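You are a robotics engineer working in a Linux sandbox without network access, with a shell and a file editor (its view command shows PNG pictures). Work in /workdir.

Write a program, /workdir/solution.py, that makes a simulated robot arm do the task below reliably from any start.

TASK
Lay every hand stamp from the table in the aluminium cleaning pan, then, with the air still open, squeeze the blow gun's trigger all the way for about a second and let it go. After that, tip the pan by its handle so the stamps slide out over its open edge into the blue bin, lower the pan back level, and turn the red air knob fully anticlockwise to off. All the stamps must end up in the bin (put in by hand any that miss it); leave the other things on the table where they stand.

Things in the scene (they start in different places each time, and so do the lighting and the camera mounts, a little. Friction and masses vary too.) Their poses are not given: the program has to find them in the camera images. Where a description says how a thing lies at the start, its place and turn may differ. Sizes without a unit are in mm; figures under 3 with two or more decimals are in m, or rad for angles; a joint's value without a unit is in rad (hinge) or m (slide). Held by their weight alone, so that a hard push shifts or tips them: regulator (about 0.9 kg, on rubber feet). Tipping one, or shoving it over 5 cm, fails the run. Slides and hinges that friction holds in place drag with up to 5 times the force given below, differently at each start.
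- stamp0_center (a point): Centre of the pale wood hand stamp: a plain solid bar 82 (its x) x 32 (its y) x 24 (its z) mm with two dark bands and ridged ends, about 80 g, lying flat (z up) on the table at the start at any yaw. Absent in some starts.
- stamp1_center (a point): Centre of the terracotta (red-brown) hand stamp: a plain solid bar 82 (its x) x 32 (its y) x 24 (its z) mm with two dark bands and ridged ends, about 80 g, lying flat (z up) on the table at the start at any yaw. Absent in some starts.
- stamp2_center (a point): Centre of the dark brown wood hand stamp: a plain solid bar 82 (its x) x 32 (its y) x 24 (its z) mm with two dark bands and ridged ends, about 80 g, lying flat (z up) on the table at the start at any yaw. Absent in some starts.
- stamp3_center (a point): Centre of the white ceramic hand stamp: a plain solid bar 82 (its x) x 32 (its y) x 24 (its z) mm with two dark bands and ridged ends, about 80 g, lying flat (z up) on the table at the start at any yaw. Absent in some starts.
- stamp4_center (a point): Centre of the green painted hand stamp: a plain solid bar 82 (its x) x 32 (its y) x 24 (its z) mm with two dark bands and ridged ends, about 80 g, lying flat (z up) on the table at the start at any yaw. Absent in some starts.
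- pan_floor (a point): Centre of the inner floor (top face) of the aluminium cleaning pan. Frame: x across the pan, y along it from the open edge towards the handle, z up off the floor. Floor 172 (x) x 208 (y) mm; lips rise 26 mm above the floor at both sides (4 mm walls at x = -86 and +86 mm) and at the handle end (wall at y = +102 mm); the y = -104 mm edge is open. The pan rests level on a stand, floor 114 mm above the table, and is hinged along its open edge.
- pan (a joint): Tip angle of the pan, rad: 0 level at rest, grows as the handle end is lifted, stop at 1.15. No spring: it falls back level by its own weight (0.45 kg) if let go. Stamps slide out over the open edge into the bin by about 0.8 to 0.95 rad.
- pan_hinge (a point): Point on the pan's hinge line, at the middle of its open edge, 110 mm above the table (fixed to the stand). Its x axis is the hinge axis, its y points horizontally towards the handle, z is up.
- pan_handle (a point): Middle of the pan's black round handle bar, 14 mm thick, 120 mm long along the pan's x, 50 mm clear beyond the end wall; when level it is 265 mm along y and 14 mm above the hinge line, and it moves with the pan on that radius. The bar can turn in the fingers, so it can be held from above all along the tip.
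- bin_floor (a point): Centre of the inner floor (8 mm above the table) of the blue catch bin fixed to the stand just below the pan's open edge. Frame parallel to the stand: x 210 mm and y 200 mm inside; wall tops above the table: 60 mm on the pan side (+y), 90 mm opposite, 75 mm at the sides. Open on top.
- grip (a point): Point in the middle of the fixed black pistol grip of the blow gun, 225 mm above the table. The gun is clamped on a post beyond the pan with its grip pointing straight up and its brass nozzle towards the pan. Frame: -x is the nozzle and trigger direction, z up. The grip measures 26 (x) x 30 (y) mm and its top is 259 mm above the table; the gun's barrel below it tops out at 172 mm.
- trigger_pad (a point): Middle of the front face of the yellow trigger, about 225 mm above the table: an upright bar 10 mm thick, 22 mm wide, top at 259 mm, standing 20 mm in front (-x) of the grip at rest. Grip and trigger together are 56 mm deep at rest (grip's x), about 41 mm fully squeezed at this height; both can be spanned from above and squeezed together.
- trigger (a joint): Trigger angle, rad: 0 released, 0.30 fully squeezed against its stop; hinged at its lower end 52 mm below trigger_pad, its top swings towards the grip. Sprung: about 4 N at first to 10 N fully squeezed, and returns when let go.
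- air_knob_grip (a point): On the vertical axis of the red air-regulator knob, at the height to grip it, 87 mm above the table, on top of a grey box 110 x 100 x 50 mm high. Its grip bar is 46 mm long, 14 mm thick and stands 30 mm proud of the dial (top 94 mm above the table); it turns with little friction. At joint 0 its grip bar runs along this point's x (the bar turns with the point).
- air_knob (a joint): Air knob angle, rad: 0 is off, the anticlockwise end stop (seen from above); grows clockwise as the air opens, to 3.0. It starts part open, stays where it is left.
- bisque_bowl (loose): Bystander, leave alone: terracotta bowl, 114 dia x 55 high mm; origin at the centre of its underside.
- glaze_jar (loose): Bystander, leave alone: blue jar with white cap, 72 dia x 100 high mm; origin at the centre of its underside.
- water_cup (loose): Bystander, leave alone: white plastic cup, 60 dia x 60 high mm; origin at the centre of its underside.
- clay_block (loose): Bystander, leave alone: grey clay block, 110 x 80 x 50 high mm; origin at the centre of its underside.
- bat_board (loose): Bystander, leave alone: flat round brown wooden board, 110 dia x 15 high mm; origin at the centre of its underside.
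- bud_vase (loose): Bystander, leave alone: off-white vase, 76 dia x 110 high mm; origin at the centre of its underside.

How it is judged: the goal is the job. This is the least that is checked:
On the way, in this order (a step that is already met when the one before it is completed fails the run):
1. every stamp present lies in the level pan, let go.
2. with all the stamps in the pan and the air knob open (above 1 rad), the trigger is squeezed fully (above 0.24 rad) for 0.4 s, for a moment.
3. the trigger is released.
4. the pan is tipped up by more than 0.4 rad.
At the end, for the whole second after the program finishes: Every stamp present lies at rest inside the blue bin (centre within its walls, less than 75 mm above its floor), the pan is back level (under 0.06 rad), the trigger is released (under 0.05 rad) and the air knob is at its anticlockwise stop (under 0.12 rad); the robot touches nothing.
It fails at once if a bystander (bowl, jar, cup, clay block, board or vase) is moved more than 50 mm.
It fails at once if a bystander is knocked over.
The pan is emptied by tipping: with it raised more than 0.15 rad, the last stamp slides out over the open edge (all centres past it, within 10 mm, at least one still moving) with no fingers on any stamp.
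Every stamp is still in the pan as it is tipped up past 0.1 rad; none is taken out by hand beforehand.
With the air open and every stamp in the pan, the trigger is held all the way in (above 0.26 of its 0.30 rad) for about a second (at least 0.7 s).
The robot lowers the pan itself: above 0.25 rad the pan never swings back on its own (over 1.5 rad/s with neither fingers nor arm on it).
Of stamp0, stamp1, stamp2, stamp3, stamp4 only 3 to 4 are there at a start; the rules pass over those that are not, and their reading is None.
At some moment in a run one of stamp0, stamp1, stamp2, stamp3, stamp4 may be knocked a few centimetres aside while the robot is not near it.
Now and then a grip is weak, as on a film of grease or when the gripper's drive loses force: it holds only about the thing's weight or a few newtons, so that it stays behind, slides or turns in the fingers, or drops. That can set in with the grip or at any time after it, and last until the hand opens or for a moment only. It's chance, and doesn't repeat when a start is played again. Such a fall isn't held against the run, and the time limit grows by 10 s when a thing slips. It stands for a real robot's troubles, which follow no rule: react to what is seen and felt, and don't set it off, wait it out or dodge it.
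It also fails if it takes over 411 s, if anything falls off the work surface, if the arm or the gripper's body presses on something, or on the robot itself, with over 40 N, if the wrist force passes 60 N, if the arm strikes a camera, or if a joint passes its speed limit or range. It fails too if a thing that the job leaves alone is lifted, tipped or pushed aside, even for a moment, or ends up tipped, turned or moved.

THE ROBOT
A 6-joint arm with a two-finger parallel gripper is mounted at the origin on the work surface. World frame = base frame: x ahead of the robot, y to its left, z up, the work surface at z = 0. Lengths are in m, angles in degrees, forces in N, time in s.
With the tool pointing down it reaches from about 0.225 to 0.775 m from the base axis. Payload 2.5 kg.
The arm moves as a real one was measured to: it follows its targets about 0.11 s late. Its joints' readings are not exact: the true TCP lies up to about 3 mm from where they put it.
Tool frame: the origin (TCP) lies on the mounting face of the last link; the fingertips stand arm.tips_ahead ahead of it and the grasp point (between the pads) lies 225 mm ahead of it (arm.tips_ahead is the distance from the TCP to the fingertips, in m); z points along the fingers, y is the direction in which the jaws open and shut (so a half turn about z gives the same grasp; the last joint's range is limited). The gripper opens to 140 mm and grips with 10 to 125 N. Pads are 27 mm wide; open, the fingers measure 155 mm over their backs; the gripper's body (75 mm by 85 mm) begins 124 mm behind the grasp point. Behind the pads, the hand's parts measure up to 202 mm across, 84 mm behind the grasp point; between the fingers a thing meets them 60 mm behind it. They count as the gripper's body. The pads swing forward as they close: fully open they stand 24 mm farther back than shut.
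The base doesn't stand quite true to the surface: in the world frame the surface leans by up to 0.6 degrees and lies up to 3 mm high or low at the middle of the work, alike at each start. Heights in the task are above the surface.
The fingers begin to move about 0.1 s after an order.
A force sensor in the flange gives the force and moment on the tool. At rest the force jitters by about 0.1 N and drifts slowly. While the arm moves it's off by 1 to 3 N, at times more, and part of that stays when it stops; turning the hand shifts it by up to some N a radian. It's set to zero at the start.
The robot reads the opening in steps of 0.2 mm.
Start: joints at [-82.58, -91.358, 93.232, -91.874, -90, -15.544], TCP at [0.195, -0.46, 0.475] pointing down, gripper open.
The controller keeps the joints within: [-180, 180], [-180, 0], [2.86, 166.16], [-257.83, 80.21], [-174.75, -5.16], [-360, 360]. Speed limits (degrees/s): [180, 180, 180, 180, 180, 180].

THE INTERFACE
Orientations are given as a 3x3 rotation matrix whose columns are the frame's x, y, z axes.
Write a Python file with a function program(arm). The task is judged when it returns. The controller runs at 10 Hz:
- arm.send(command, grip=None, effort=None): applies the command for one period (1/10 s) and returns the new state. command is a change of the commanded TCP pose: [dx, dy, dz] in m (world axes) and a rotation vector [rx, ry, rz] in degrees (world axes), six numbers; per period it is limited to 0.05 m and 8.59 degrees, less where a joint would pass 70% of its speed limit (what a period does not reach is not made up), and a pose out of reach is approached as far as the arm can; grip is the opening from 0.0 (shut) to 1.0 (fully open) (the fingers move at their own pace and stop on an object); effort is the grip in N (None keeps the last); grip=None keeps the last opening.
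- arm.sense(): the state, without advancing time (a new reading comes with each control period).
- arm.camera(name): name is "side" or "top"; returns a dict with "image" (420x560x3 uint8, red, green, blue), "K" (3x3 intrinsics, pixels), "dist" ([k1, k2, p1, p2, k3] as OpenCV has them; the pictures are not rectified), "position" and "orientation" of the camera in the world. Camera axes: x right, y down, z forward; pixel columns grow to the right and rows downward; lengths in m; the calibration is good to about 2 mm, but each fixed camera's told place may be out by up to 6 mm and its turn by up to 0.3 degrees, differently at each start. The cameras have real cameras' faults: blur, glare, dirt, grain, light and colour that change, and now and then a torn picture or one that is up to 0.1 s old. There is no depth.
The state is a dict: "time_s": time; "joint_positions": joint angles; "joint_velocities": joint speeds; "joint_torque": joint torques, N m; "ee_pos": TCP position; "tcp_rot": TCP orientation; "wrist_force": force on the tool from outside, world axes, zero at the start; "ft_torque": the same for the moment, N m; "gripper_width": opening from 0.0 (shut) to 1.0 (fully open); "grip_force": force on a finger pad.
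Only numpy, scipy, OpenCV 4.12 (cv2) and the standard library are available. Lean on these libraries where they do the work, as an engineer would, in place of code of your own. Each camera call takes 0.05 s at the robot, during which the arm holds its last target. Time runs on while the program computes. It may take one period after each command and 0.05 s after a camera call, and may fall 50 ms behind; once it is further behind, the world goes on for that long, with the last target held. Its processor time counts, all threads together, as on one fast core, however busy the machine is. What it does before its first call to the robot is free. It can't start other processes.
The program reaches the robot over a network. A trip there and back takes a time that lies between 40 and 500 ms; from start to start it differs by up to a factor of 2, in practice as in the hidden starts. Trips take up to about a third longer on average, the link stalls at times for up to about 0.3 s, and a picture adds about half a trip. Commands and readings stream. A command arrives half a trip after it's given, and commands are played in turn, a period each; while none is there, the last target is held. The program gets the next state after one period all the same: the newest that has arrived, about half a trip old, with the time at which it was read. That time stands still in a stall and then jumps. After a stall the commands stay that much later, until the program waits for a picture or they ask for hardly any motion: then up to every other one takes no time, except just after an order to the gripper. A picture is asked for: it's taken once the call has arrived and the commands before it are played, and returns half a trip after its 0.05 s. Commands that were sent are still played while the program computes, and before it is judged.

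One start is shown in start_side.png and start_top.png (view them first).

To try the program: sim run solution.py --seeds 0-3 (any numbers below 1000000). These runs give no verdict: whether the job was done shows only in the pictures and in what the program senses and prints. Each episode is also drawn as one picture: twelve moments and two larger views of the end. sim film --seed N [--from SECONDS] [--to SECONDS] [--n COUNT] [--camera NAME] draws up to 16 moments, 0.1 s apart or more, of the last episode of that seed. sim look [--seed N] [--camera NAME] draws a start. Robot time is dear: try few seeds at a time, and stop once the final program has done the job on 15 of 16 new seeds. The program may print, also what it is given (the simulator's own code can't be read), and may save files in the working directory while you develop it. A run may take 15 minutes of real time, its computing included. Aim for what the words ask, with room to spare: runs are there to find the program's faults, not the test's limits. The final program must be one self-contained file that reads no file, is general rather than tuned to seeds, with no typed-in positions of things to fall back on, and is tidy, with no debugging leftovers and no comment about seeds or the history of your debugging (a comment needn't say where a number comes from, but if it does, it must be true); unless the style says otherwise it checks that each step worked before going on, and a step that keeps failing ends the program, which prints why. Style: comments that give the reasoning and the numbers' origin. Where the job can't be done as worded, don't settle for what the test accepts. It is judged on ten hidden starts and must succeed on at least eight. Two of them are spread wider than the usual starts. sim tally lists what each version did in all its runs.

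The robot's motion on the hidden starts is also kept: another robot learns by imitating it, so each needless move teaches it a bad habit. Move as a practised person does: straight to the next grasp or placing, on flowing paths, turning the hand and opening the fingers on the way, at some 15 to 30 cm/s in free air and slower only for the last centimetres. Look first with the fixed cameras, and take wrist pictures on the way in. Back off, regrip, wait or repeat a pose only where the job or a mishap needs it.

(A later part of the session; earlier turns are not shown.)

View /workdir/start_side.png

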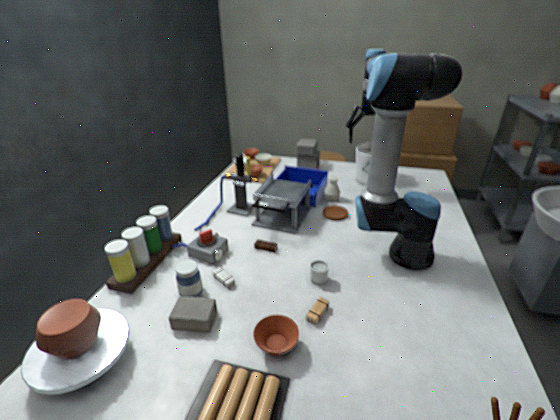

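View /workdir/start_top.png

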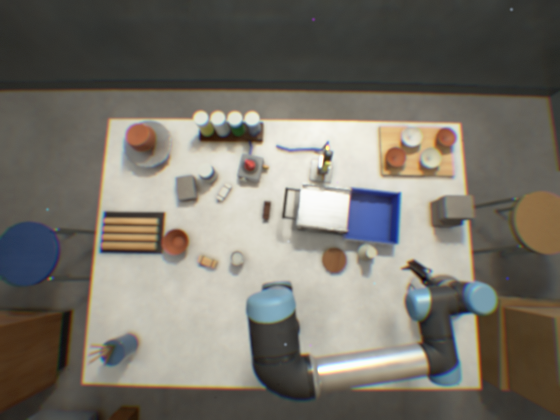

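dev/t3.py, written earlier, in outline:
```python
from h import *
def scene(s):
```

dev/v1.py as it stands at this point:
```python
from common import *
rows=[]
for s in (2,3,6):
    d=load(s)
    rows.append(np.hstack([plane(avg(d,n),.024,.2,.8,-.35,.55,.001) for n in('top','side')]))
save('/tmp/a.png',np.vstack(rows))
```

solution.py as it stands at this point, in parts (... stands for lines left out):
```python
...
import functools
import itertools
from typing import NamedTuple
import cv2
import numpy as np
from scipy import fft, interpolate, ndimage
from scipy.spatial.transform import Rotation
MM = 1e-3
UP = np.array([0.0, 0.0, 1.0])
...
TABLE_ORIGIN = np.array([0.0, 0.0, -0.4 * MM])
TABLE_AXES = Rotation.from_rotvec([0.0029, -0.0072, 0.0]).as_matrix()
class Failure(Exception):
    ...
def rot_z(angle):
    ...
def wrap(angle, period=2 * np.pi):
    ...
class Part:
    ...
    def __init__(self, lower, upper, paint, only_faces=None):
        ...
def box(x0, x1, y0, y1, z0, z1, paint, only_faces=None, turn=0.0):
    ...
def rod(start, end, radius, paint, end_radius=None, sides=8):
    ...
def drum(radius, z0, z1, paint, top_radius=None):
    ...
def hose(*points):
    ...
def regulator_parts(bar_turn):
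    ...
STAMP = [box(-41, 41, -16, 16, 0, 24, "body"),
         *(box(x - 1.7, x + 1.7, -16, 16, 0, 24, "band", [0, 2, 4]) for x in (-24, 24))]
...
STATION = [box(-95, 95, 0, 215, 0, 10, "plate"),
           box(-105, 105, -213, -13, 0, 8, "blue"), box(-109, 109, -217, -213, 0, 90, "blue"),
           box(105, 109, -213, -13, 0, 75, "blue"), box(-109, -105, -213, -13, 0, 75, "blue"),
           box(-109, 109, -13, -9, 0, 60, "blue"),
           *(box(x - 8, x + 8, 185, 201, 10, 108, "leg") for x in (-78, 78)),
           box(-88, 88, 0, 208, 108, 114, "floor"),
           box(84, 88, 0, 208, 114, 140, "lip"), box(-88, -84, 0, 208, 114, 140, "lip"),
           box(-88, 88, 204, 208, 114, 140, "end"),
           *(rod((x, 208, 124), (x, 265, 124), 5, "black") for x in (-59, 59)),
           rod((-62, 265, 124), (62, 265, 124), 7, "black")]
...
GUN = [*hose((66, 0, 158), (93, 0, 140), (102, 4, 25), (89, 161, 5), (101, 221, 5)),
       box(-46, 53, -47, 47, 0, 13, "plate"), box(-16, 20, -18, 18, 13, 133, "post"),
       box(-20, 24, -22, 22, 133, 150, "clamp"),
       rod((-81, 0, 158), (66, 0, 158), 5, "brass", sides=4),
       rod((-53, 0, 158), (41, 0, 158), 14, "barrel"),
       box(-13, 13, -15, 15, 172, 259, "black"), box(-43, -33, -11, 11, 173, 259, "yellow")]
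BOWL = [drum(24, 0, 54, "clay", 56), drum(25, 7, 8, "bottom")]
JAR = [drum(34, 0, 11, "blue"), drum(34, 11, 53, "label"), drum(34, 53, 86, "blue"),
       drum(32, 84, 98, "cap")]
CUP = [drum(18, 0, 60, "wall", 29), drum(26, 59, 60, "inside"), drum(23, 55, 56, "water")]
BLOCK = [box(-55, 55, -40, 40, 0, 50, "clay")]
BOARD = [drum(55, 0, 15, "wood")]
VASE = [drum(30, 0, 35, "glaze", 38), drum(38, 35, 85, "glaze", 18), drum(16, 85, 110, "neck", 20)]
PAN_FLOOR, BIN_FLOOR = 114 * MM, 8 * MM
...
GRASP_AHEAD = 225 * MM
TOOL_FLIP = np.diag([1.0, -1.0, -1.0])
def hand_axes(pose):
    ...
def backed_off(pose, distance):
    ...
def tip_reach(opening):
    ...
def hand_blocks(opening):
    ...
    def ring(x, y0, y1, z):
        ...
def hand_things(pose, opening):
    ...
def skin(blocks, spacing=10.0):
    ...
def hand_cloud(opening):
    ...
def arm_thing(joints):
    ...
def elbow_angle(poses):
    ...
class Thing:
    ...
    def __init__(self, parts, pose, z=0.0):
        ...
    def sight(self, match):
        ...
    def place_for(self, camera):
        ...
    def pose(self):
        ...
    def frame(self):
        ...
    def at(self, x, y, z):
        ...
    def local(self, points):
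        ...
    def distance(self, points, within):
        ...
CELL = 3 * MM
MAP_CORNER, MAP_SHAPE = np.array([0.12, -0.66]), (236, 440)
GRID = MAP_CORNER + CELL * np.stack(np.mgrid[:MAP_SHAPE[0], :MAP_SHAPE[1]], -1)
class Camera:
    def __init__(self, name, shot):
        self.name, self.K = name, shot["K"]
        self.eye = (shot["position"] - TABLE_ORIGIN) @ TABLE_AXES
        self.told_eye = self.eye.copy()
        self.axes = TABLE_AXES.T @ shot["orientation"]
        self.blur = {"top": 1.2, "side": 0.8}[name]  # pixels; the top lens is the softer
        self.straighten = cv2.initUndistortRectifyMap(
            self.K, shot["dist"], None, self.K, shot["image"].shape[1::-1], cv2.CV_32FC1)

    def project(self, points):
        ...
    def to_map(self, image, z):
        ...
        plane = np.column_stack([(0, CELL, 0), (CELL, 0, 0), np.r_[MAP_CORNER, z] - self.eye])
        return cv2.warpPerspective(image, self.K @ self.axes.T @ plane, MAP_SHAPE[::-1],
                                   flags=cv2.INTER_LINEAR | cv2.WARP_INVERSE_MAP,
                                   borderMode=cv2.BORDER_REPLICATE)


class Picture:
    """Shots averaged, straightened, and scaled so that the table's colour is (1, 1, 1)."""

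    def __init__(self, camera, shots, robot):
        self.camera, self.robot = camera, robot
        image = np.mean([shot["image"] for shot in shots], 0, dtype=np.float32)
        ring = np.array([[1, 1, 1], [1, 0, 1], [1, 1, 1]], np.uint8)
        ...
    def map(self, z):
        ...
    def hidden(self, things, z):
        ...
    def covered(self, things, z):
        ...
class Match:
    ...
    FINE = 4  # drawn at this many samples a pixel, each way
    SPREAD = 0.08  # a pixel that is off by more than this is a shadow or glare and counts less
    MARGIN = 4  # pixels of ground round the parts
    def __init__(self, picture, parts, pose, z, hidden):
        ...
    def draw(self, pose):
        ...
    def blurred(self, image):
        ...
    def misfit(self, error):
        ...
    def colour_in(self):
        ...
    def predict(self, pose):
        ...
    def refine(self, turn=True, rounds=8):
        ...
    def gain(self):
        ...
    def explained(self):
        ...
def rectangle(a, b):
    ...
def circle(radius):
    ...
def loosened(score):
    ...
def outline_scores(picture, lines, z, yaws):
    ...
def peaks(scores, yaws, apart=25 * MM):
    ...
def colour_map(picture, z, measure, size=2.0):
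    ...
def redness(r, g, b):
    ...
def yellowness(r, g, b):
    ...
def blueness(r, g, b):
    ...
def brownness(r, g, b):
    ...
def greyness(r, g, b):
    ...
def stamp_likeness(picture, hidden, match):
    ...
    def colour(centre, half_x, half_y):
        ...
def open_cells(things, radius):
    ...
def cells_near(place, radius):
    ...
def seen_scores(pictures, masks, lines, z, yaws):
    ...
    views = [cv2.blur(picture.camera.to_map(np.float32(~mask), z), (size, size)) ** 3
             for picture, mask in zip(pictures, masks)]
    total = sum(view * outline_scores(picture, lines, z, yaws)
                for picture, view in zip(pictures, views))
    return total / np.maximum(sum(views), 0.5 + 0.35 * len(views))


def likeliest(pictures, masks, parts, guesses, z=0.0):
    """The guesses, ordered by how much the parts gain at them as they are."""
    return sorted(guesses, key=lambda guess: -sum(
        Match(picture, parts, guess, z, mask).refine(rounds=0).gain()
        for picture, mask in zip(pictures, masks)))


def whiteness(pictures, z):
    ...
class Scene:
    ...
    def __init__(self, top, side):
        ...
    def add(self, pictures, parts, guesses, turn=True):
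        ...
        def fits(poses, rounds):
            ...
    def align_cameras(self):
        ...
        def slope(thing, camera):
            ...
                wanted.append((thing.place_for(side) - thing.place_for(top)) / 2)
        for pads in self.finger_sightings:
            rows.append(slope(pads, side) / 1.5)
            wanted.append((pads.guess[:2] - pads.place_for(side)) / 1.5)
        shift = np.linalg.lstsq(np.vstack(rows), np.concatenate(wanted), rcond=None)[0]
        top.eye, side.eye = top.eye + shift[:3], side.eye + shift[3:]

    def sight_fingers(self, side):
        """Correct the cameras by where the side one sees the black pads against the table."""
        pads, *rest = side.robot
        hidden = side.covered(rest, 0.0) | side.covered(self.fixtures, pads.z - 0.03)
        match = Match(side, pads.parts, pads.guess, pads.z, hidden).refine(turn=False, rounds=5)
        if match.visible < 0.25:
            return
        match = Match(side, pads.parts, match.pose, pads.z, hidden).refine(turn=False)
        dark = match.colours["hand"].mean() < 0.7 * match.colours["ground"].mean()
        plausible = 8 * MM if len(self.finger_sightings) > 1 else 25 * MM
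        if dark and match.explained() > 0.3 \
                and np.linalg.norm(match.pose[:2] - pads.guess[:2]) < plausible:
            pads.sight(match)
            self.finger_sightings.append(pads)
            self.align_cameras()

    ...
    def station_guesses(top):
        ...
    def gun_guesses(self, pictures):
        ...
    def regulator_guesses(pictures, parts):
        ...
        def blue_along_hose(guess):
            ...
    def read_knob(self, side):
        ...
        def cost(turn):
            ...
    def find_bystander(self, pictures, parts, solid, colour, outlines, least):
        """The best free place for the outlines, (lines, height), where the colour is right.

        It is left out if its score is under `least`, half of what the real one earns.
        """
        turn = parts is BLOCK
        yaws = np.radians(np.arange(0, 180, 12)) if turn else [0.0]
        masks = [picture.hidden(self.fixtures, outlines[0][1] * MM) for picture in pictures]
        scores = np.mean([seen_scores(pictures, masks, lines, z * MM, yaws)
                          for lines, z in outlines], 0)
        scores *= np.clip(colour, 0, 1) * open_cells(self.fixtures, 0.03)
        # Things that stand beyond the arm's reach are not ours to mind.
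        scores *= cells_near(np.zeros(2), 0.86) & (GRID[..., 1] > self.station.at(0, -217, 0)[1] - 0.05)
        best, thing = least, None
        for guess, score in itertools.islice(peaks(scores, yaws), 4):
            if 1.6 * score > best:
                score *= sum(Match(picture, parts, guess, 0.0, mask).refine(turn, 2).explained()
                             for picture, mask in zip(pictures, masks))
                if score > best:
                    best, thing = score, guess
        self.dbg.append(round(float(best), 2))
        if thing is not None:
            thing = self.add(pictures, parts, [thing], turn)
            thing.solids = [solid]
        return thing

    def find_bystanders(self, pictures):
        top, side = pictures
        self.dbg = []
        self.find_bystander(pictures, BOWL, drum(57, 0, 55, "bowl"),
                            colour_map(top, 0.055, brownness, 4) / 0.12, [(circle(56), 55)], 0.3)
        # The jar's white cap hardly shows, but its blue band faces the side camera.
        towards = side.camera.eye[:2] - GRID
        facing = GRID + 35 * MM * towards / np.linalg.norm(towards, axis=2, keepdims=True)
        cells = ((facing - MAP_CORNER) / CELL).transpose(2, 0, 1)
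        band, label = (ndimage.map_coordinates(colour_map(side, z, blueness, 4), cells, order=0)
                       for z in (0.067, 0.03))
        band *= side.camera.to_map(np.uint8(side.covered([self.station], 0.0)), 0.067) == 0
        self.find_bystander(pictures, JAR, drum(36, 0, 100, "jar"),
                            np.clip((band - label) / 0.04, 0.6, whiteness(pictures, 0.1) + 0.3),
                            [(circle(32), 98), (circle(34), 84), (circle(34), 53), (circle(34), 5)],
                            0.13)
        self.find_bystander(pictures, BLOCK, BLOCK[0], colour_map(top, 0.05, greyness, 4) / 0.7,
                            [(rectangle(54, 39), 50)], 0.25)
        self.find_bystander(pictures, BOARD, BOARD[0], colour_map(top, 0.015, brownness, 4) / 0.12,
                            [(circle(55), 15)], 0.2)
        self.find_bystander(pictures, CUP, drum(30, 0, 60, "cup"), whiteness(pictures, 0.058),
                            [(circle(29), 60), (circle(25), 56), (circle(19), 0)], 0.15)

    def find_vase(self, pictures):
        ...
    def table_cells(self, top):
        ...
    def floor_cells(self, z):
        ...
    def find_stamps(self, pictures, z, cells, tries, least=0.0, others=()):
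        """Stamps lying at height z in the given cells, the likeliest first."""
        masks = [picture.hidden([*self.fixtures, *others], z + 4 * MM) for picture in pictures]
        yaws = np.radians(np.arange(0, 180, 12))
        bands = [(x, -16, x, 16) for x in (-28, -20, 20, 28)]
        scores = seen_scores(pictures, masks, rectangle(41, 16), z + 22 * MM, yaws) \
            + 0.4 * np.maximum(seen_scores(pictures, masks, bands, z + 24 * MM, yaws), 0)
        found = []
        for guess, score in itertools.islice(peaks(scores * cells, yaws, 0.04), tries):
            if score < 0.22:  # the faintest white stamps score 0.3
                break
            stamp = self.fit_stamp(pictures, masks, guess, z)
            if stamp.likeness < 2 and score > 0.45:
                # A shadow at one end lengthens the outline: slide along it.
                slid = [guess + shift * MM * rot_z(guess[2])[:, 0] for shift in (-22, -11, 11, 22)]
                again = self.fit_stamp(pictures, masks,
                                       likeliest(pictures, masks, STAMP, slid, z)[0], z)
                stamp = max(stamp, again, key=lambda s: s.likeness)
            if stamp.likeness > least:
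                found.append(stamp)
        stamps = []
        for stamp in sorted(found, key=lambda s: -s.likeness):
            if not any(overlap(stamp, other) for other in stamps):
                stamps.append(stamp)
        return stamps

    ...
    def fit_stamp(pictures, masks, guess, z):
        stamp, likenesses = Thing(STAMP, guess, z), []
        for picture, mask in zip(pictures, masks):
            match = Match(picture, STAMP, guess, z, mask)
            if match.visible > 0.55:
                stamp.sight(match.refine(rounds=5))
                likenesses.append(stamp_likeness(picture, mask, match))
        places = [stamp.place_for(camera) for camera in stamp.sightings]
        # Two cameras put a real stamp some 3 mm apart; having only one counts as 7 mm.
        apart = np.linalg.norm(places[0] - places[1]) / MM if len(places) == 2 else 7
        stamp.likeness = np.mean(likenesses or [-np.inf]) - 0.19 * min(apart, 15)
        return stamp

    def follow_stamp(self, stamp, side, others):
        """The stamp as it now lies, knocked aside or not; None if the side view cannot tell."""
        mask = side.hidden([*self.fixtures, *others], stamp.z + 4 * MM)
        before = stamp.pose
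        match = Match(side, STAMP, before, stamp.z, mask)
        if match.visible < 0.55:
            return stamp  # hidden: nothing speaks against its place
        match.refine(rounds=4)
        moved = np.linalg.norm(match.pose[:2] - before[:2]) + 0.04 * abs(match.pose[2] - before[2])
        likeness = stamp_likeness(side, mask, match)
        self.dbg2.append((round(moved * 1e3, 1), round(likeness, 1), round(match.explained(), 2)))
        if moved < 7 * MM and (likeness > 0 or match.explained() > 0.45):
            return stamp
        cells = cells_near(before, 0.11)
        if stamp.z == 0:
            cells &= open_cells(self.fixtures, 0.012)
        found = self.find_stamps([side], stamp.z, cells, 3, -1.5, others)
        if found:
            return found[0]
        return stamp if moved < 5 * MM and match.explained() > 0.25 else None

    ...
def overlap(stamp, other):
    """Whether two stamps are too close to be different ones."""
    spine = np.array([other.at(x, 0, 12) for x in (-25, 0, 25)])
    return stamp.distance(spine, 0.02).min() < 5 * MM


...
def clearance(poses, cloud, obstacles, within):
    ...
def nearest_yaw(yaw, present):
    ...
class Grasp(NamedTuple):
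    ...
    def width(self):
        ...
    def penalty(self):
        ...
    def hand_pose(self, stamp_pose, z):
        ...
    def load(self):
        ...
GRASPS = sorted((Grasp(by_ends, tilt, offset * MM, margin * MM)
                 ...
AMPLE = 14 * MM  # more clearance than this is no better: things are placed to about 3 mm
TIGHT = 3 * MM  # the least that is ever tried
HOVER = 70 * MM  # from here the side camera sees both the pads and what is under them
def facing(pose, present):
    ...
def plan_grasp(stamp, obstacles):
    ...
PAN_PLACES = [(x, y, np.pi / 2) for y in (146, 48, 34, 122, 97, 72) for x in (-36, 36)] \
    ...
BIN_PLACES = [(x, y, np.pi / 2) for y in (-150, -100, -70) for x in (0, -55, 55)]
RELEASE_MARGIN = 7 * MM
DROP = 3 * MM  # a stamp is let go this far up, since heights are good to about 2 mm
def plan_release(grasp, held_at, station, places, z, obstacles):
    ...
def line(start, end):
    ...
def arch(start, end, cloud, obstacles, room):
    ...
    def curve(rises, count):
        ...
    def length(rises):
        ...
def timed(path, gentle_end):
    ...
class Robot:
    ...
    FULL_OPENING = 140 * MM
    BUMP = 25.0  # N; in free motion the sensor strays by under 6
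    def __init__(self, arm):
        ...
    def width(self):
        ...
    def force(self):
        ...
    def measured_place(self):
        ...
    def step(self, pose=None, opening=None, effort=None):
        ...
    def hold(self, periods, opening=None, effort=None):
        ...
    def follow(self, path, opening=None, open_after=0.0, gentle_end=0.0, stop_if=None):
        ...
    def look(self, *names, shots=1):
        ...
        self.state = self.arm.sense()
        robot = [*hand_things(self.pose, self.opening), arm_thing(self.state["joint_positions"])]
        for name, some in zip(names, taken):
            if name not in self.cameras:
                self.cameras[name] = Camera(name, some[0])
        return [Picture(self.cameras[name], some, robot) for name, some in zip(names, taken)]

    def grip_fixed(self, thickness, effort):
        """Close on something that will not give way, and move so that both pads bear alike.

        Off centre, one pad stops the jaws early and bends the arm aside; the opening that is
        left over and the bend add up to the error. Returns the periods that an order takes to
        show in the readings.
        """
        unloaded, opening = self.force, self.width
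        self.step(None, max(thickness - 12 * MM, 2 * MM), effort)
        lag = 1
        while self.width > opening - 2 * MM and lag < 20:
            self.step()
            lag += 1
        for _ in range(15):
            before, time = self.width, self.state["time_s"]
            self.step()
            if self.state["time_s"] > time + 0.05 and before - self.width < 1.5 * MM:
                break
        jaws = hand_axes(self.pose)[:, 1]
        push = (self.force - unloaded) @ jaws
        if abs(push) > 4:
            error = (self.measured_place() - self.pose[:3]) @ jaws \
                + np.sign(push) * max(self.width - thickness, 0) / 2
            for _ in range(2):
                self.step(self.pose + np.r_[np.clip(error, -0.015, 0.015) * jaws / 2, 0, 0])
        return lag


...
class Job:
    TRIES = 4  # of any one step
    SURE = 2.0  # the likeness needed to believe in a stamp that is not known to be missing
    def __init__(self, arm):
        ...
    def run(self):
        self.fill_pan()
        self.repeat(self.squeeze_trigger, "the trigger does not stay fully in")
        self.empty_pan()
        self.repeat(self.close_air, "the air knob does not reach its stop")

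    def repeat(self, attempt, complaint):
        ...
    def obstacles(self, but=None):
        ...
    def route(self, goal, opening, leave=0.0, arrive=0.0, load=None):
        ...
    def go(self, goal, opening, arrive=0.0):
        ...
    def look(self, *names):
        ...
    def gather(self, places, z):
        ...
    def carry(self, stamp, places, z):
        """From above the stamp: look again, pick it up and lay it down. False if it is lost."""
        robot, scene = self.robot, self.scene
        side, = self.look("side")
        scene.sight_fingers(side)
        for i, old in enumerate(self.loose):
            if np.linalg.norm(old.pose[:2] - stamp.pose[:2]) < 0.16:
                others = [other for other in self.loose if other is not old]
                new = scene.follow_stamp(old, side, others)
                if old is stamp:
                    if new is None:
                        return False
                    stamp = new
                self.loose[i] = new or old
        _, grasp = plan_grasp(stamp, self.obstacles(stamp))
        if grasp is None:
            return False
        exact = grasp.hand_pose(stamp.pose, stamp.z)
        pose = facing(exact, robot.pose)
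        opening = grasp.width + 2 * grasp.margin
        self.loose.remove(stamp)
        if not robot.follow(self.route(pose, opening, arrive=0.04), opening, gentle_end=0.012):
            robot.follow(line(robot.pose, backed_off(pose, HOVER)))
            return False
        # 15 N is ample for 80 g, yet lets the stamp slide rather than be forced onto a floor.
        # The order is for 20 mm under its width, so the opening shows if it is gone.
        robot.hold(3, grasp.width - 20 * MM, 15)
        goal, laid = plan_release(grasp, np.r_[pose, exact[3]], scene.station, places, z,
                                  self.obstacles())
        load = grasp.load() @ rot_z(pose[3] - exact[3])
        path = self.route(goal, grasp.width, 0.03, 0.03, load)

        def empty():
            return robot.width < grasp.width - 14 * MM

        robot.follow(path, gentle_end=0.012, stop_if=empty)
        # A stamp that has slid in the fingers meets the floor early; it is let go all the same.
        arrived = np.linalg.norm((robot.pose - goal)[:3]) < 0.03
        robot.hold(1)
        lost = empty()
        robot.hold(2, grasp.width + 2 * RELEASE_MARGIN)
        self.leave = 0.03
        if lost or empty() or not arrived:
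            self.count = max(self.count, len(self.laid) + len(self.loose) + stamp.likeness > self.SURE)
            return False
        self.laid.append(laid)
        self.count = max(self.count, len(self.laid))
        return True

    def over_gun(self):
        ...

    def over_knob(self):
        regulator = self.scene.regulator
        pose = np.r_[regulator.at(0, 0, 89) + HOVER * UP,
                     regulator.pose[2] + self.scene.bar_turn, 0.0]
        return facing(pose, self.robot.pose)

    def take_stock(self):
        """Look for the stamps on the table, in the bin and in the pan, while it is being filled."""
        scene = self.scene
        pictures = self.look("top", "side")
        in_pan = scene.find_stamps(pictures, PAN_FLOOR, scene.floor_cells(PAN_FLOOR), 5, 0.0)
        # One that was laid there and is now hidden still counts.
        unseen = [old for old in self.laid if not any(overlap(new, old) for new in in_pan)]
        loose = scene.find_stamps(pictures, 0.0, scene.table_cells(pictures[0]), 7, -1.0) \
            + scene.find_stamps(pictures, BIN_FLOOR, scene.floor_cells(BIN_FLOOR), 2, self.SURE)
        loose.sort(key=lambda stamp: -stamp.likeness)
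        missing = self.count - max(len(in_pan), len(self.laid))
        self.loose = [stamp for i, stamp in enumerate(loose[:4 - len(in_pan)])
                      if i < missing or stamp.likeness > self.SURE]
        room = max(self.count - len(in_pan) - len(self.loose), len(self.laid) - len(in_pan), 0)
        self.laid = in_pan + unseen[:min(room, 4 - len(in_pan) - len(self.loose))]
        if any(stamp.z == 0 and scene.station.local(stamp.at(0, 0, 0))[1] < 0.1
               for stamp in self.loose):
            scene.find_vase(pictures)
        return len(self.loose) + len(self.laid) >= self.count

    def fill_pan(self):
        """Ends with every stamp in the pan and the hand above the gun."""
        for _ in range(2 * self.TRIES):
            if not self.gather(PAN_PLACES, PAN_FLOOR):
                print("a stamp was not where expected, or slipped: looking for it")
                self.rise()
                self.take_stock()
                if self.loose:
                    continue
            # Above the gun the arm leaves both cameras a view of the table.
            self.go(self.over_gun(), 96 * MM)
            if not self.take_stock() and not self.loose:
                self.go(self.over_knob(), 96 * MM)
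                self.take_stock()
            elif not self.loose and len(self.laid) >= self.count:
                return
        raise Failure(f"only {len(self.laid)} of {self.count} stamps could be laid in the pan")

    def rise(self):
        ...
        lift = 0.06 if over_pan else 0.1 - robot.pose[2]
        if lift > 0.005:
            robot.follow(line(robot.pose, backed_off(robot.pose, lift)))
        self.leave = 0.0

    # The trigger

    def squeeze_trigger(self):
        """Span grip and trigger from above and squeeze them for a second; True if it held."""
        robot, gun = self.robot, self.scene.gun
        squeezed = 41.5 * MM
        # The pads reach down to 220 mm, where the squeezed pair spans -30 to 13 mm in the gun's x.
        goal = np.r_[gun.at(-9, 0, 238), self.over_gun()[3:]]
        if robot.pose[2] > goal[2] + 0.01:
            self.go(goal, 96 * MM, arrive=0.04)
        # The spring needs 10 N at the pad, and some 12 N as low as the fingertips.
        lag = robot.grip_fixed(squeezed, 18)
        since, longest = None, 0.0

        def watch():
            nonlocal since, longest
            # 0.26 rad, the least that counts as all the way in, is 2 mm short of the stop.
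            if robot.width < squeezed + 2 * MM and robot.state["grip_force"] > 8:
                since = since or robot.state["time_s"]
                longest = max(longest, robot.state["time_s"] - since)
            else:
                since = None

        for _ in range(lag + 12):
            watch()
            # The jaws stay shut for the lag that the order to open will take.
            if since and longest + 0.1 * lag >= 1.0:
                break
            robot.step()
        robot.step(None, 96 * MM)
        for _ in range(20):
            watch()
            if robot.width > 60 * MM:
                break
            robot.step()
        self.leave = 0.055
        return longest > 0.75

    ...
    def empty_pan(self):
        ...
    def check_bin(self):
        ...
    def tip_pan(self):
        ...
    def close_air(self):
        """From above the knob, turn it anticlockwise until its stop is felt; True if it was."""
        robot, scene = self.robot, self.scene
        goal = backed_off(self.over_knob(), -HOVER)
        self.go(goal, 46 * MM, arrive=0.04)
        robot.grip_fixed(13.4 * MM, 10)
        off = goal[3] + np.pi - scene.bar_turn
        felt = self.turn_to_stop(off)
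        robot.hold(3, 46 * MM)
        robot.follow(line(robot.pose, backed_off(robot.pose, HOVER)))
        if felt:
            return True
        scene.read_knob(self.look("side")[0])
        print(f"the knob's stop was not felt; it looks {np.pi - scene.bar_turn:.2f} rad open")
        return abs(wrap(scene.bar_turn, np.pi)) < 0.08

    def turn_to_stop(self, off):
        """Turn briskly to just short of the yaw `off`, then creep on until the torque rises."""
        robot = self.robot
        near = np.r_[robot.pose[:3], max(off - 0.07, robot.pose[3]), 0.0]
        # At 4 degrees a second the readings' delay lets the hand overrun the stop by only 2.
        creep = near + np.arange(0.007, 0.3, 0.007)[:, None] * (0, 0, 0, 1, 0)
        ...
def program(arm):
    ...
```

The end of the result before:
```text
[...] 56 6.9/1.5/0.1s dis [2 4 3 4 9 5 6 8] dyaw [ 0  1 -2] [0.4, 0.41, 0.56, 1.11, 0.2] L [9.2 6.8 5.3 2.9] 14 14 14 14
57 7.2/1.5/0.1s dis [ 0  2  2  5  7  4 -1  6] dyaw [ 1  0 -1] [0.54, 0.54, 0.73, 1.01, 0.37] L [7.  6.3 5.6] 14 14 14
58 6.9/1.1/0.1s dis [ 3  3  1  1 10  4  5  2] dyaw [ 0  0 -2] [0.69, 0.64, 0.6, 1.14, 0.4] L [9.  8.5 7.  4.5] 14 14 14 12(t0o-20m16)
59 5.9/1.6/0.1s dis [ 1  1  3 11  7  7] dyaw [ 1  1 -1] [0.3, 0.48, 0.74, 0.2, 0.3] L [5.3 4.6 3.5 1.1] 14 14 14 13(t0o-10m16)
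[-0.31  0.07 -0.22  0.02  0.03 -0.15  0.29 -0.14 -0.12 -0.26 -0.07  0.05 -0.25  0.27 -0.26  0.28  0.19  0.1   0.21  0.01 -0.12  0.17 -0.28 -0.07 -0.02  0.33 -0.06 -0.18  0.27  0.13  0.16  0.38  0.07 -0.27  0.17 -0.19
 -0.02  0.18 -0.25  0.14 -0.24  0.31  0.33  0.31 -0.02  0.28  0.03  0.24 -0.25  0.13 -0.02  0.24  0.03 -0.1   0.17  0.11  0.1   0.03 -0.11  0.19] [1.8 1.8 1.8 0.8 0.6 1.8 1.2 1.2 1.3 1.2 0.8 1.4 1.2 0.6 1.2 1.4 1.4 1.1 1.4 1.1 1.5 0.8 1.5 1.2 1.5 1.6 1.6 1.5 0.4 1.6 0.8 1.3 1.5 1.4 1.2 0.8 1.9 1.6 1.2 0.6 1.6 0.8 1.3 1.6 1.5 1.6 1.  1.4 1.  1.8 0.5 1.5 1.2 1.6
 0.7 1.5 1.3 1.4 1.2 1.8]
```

```bash
cd /workdir/dev; python3 - <<'E'
s=open('../solution.py').read()
s=s.replace('''        for guess, score in itertools.islice(peaks(scores, yaws), 4):
            if 1.6 * score > best:
                score *= sum(Match(picture, parts, guess, 0.0, mask).refine(turn, 2).explained()
                             for picture, mask in zip(pictures, masks))
                if score > best:
                    best, thing = score, guess
''','''        faint = parts in (JAR, CUP, VASE)  # white on white: let the drawn shape have a say too
        for guess, score in itertools.islice(peaks(scores, yaws), 4 if faint else 1):
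            if faint and 1.5 * score > best:
                score *= sum(Match(picture, parts, guess, 0.0, mask).refine(False, 2).explained()
                             for picture, mask in zip(pictures, masks))
            if score > best:
                best, thing = score, guess
''').replace("[(circle(56), 55)], 0.3)","\n                            [(circle(56), 55), (circle(56), 55), (circle(25), 7)], 0.25)")
open('../solution.py','w').write(s)
E
cat > t8.py <<'E'
from t3 import *
def job(s):
    P,sc=scene(s); log=[]
    f=S.Scene.fit_stamp
    def g(*a):
        r=f(*a); log.append((a[2],r)); return r
    sc.fit_stamp=g
    st=sc.find_stamps(P,0.,sc.table_cells(P[0]),12,-2.5)
    if s==12: print([(a.round(3),r.pose.round(3),round(r.likeness,1)) for a,r in log[:6]])
    out=[]
    for k,x in enumerate(st):
        if x.likeness<1.5:
            c=((x.pose[:2]-S.MAP_CORNER)/S.CELL)[::-1]
            im=np.hstack([cv2.resize(cv2.warpAffine(p.map(.024),cv2.getRotationMatrix2D(tuple(c),-np.degrees(x.pose[2]),1)+np.c_[np.zeros((2,2)),(16,24)-c],(32,48)),None,fx=3,fy=3) for p in P])*200
            im=im.clip(0,255).astype(np.uint8); cv2.putText(im,f'{s}/{k} {x.likeness:.1f} {x.pose[0]:.2f},{x.pose[1]:.2f}',(0,12),0,.45,(255,0,0),1); out.append(im)
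    return out,sc.dbg,len(sc.fixtures)
R=Pool(4).map(job,range(int(sys.argv[1]),int(sys.argv[2]))); I=sum([r[0] for r in R],[]); I+=[I[0]*0]*(-len(I)%8)
print(np.min([r[1] for r in R],0),[r[2] for r in R])
save('/tmp/a.png',np.vstack([np.hstack(I[i:i+8]) for i in range(0,len(I),8)]))
E
python3 t8.py 0 60
```

View /tmp/a.png

```text
[(array([0.399, 0.414, 0.419]), array([0.4  , 0.418, 0.446]), np.float64(5.4)), (array([0.471, 0.186, 1.466]), array([0.469, 0.187, 1.399]), np.float64(6.8)), (array([0.426, 0.03 , 1.676]), array([0.423, 0.034, 1.781]), np.float64(-5.1)), (array([0.425, 0.041, 1.676]), array([0.421, 0.041, 1.764]), np.float64(-4.4)), (array([ 0.309, -0.543,  1.676]), array([ 0.307, -0.537,  1.782]), np.float64(-4.7)), (array([ 0.308, -0.532,  1.676]), array([ 0.307, -0.527,  1.777]), np.float64(-4.2))]
[0.57 0.34 0.4  0.4  0.17] [8, 8, 8, 8, 8, 8, 8, 8, 8, 8, 8, 8, 8, 8, 8, 8, 8, 8, 8, 8, 8, 8, 8, 8, 8, 8, 8, 8, 8, 8, 8, 8, 8, 8, 8, 8, 8, 8, 8, 8, 8, 8, 8, 8, 8, 8, 8, 8, 8, 8, 8, 8, 8, 8, 8, 8, 8, 8, 8, 8]
```

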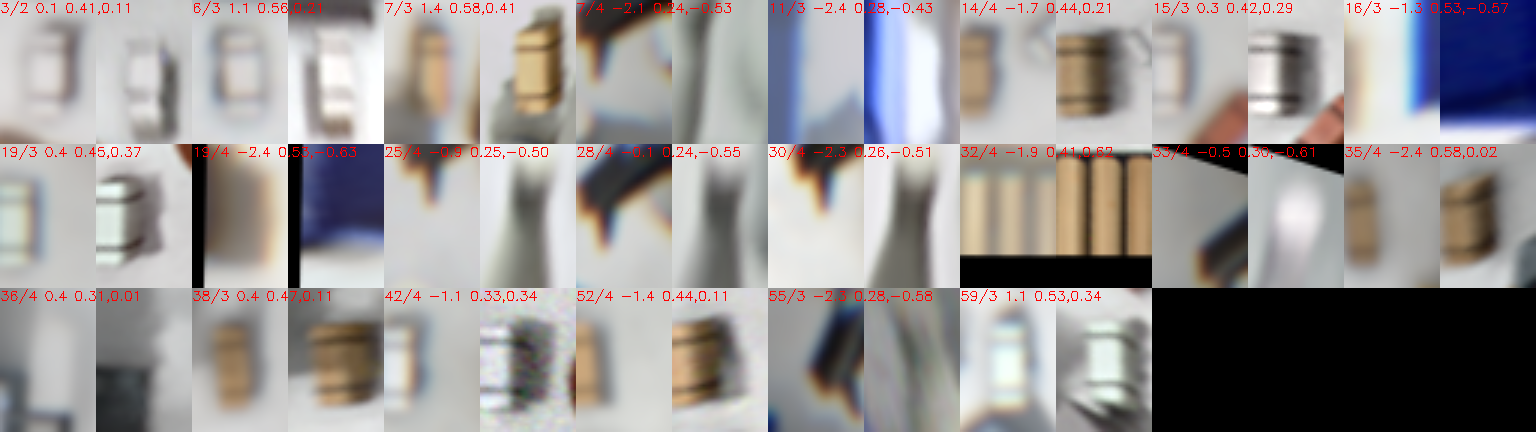

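```bash
cd /workdir/dev; python3 - <<'E'
s=open('../solution.py').read()
s=s.replace('''                slid = [guess + shift * MM * rot_z(guess[2])[:, 0] for shift in (-22, -11, 11, 22)]
                again = self.fit_stamp(pictures, masks,
                                       likeliest(pictures, masks, STAMP, slid, z)[0], z)
                stamp = max(stamp, again, key=lambda s: s.likeness)
''','''                slid = [guess + shift * MM * rot_z(guess[2])[:, 0] for shift in (-22, 22)]
                stamp = max([stamp] + [self.fit_stamp(pictures, masks, pose, z) for pose in slid],
                            key=lambda s: s.likeness)
''').replace("stamp.distance(spine, 0.02).min() < 5 * MM","stamp.distance(spine, 0.03).min() < 20 * MM")
s=s.replace("having only one counts as 7 mm","having only one counts as 12 mm").replace("if len(places) == 2 else 7","if len(places) == 2 else 12").replace("cells, 3, -1.5, others)","cells, 3, -2.0, others)")
s=s.replace("def likeliest(pictures, masks, parts, guesses, z=0.0)","def likeliest(pictures, masks, parts, guesses)").replace("Match(picture, parts, guess, z, mask).refine(rounds=0).gain()","Match(picture, parts, guess, 0.0, mask).refine(rounds=0).gain()")
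s=s.replace('''            self.count = max(self.count, len(self.laid) + len(self.loose) + stamp.likeness > self.SURE)
''','''            if stamp.likeness > self.SURE:
                self.count = max(self.count, len(self.laid) + len(self.loose) + 1)
''')
open('../solution.py','w').write(s)
E
python3 t8.py 12 16 | cut -c1-600
cat > wrap.py <<'E'

# ---- development logging
import pickle as _pk, time as _t
_program=program; _L={'ticks':[],'pics':[],'ev':[]}; _J={}
def _now(): return _J['arm'].sense()['time_s'] if 'arm' in _J else 0
def _r(x): return np.round(np.array(x,float),1).tolist()
def _wrap(cls,name,after=None):
    f=getattr(cls,name)
    def g(self,*a,**k):
        t=_now(); n=len(_L['ticks']); out=f(self,*a,**k)
        if after:
            x=after(self,out,a,n)
            if x is not None: print(f'{t:5.1f}-{_now():5.1f} {name} {x}')
        return out
    setattr(cls,name,g)
def _peak(n): 
    F=np.array([s['wrist_force'] for _,s in _L['ticks'][n:]] or [[0,0,0]]); return round(float(np.linalg.norm(F,axis=1).max()),1)
_wrap(Robot,'step',lambda s,o,a,n:_L['ticks'].append((s.pose.copy(),s.state)))
_look=Robot.look
def _lk(self,*names,shots=1):
    P=_look(self,*names,shots=shots); _L['pics'].append((_now(),self.pose.copy(),self.opening,self.state,[(p.camera.name,p.image.astype(np.float16),p.camera.eye.copy()) for p in P])); return P
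Robot.look=_lk
_wrap(Job,'__init__',lambda s,o,a,n:(_J.update(job=s),[(_r(x.pose*[1e3,1e3,57.3]),round(float(x.likeness),1)) for x in s.loose],len(s.scene.fixtures))[1:])
_wrap(Scene,'sight_fingers',lambda s,o,a,n:(len(s.finger_sightings),_r((s.cameras[1].eye-s.cameras[1].told_eye)*1e3),[_r((p.place_for(s.cameras[1])-p.guess[:2])*1e3) for p in s.finger_sightings[-1:]]))
_wrap(Scene,'follow_stamp',lambda s,o,a,n:None if o is a[0] else ('LOST' if o is None else ('moved',_r((o.pose-a[0].pose)*[1e3,1e3,57.3]),round(float(o.likeness),1))))
_pr=plan_release
def plan_release(g,*a):
    o=_pr(g,*a); _J['g']=('E' if g.by_ends else 'S',round(np.degrees(g.tilt)),round(g.offset*1e3),round(g.margin*1e3),_r(a[1].local(o[1].at(0,0,0))[:2]*1e3)); return o
_wrap(Job,'carry',lambda s,o,a,n:(o,_J.pop('g',None),'F',_peak(n)))
_wrap(Job,'take_stock',lambda s,o,a,n:(o,'count',s.count,'laid',[(_r(s.scene.station.local(x.at(0,0,0))[:2]*1e3),round(float(getattr(x,'likeness',-9)),1)) for x in s.laid],'loose',[(_r(x.pose*[1e3,1e3,57.3]),x.z,round(float(x.likeness),1)) for x in s.loose]))
_wrap(Job,'check_bin',lambda s,o,a,n:(o,'count',s.count,'bin',[round(float(x.likeness),1) for x in s.laid],'loose',[(_r(x.pose*1e3),round(float(x.likeness),1)) for x in s.loose]))
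_wrap(Robot,'grip_fixed',lambda s,o,a,n:('lag',o,'w',round(s.width*1e3,1),'shift',_r((s.pose-_L['ticks'][n][0])[:2]*1e3),'F',_peak(n)))
def _sq(s,o,a,n):
    T=[(x['time_s'],x['gripper_width']*140) for _,x in _L['ticks'][n:] if x['gripper_width']*140<43.5]
    return o,'held',round(T[-1][0]-T[0][0],2) if T else 0,'wmin',round(min([w for _,w in T] or [0]),1),'F',_peak(n)
_wrap(Job,'squeeze_trigger',_sq)
_wrap(Job,'tip_pan',lambda s,o,a,n:(o,'F',_peak(n)))
_wrap(Job,'turn_to_stop',lambda s,o,a,n:(o,'past',round(s.robot.pose[3]-a[0],3),'Tz',round(float(np.median([x['ft_torque'][2] for _,x in _L['ticks'][n:]])),2),round(s.robot.state['ft_torque'][2],2),'F',_peak(n)))
def program(arm):
    _J['arm']=arm
    try: _program(arm)
    finally:
        j=_J.get('job'); _L['name']=None
        if j:
            _L['things']=[t.pose for t in j.scene.fixtures]
            _L['cams']={c.name:c.__dict__|{'straighten':None} for c in j.scene.cameras}
        _pk.dump(_L,open('/workdir/data/run_SEED.pkl','wb'))
E
cat > run.sh <<'E'
#!/bin/bash
cd /workdir/dev
one(){ cat ../solution.py wrap.py ${EXTRA:-/dev/null} | sed "s/run_SEED/run_$1/" > /workdir/dev/try_$1.py; sim run try_$1.py --seeds $1 > /tmp/out_$1.txt 2>&1; rm try_$1.py; }
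for s in "$@"; do one $s; grep -v '^1 run\|printed:' /tmp/out_$s.txt | sed 's/np.float64//g; s/(forces smoothed.*limit)//'; done
E
chmod +x run.sh; ./run.sh 3 6
```

```text
[(array([0.399, 0.414, 0.419]), array([0.4  , 0.418, 0.446]), np.float64(5.4)), (array([0.471, 0.186, 1.466]), array([0.469, 0.187, 1.399]), np.float64(6.8)), (array([0.426, 0.03 , 1.676]), array([0.423, 0.034, 1.781]), np.float64(-5.1)), (array([0.428, 0.008, 1.676]), array([0.427, 0.018, 1.787]), np.float64(-7.6)), (array([0.424, 0.052, 1.676]), array([0.42 , 0.048, 1.741]), np.float64(-4.0)), (array([ 0.309, -0.543,  1.676]), array([ 0.307, -0.537,  1.782]), np.float64(-4.7))]
[0.57 0.57 0.4  0.67 0.57] [8, 8, 8, 8]
seed 3: ran (41.04 s, 3.02 s of it while the program computed)
  peaks : {'wrist_N': 30.08, 'joint_speed': 0.39}
      0.0-  3.3 __init__ ([([409.6, 394.9, 45.8], 7.6), ([433.5, 205.8, 161.8], 6.3), ([414.6, 108.6, 98.8], -0.0)], 8)
      6.5-  6.5 sight_fingers (1, [-1.4, 1.9, -7.1], [[0.4, -1.7]])
      6.0- 10.7 carry (True, ('S', 0, 0, 16, [-36.0, 146.0]), 'F', 3.4)
     13.1- 13.1 sight_fingers (2, [-0.2, 0.1, -7.2], [[-1.4, 2.0]])
     12.6- 16.7 carry (True, ('S', 0, 0, 16, [36.0, 146.0]), 'F', 3.7)
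     19.7- 19.7 sight_fingers (3, [0.7, -2.9, -8.7], [[-0.8, 2.3]])
     19.2- 24.1 carry (True, ('E', 0, 0, 16, [-36.0, 34.0]), 'F', 4.4)
     26.1- 27.7 take_stock (True, 'count', 3, 'laid', [([35.7, 148.3], 4.2), ([-36.7, 146.3], 1.9), ([-36.0, 34.0], -9.0)], 'loose', [])
     28.4- 29.1 grip_fixed ('lag', 4, 'w', 40.5, 'shift', [0.0, 0.0], 'F', 12.1)
     27.7- 30.3 squeeze_trigger (True, 'held', 1.1, 'wmin', 40.5, 'F', 12.8)
     32.8- 33.6 grip_fixed ('lag', 4, 'w', 21.3, 'shift', [0.2, -6.8], 'F', 23.8)
     30.3- 39.4 tip_pan (True, 'F', 29.8)
    Stopped: the hand ran into something
seed 3 drawn, picture: /workdir/dev/pics/film_66_3.png
seed 6: ran (8.77 s, 1.95 s of it while the program computed)
  peaks : {'wrist_N': 3.6, 'joint_speed': 0.32}
      0.0-  3.0 __init__ ([([566.3, 346.5, 149.5], 7.5), ([532.2, -26.3, 91.1], 4.4), ([294.6, 370.5, 130.7], 4.0), ([563.6, 208.6, 108.9], -0.5)], 8)
      6.1-  6.1 sight_fingers (0, [-0.0, -2.5, -1.0], [])
    Stopped: there is no clear path
seed 6 drawn, picture: /workdir/dev/pics/film_67_6.png
```

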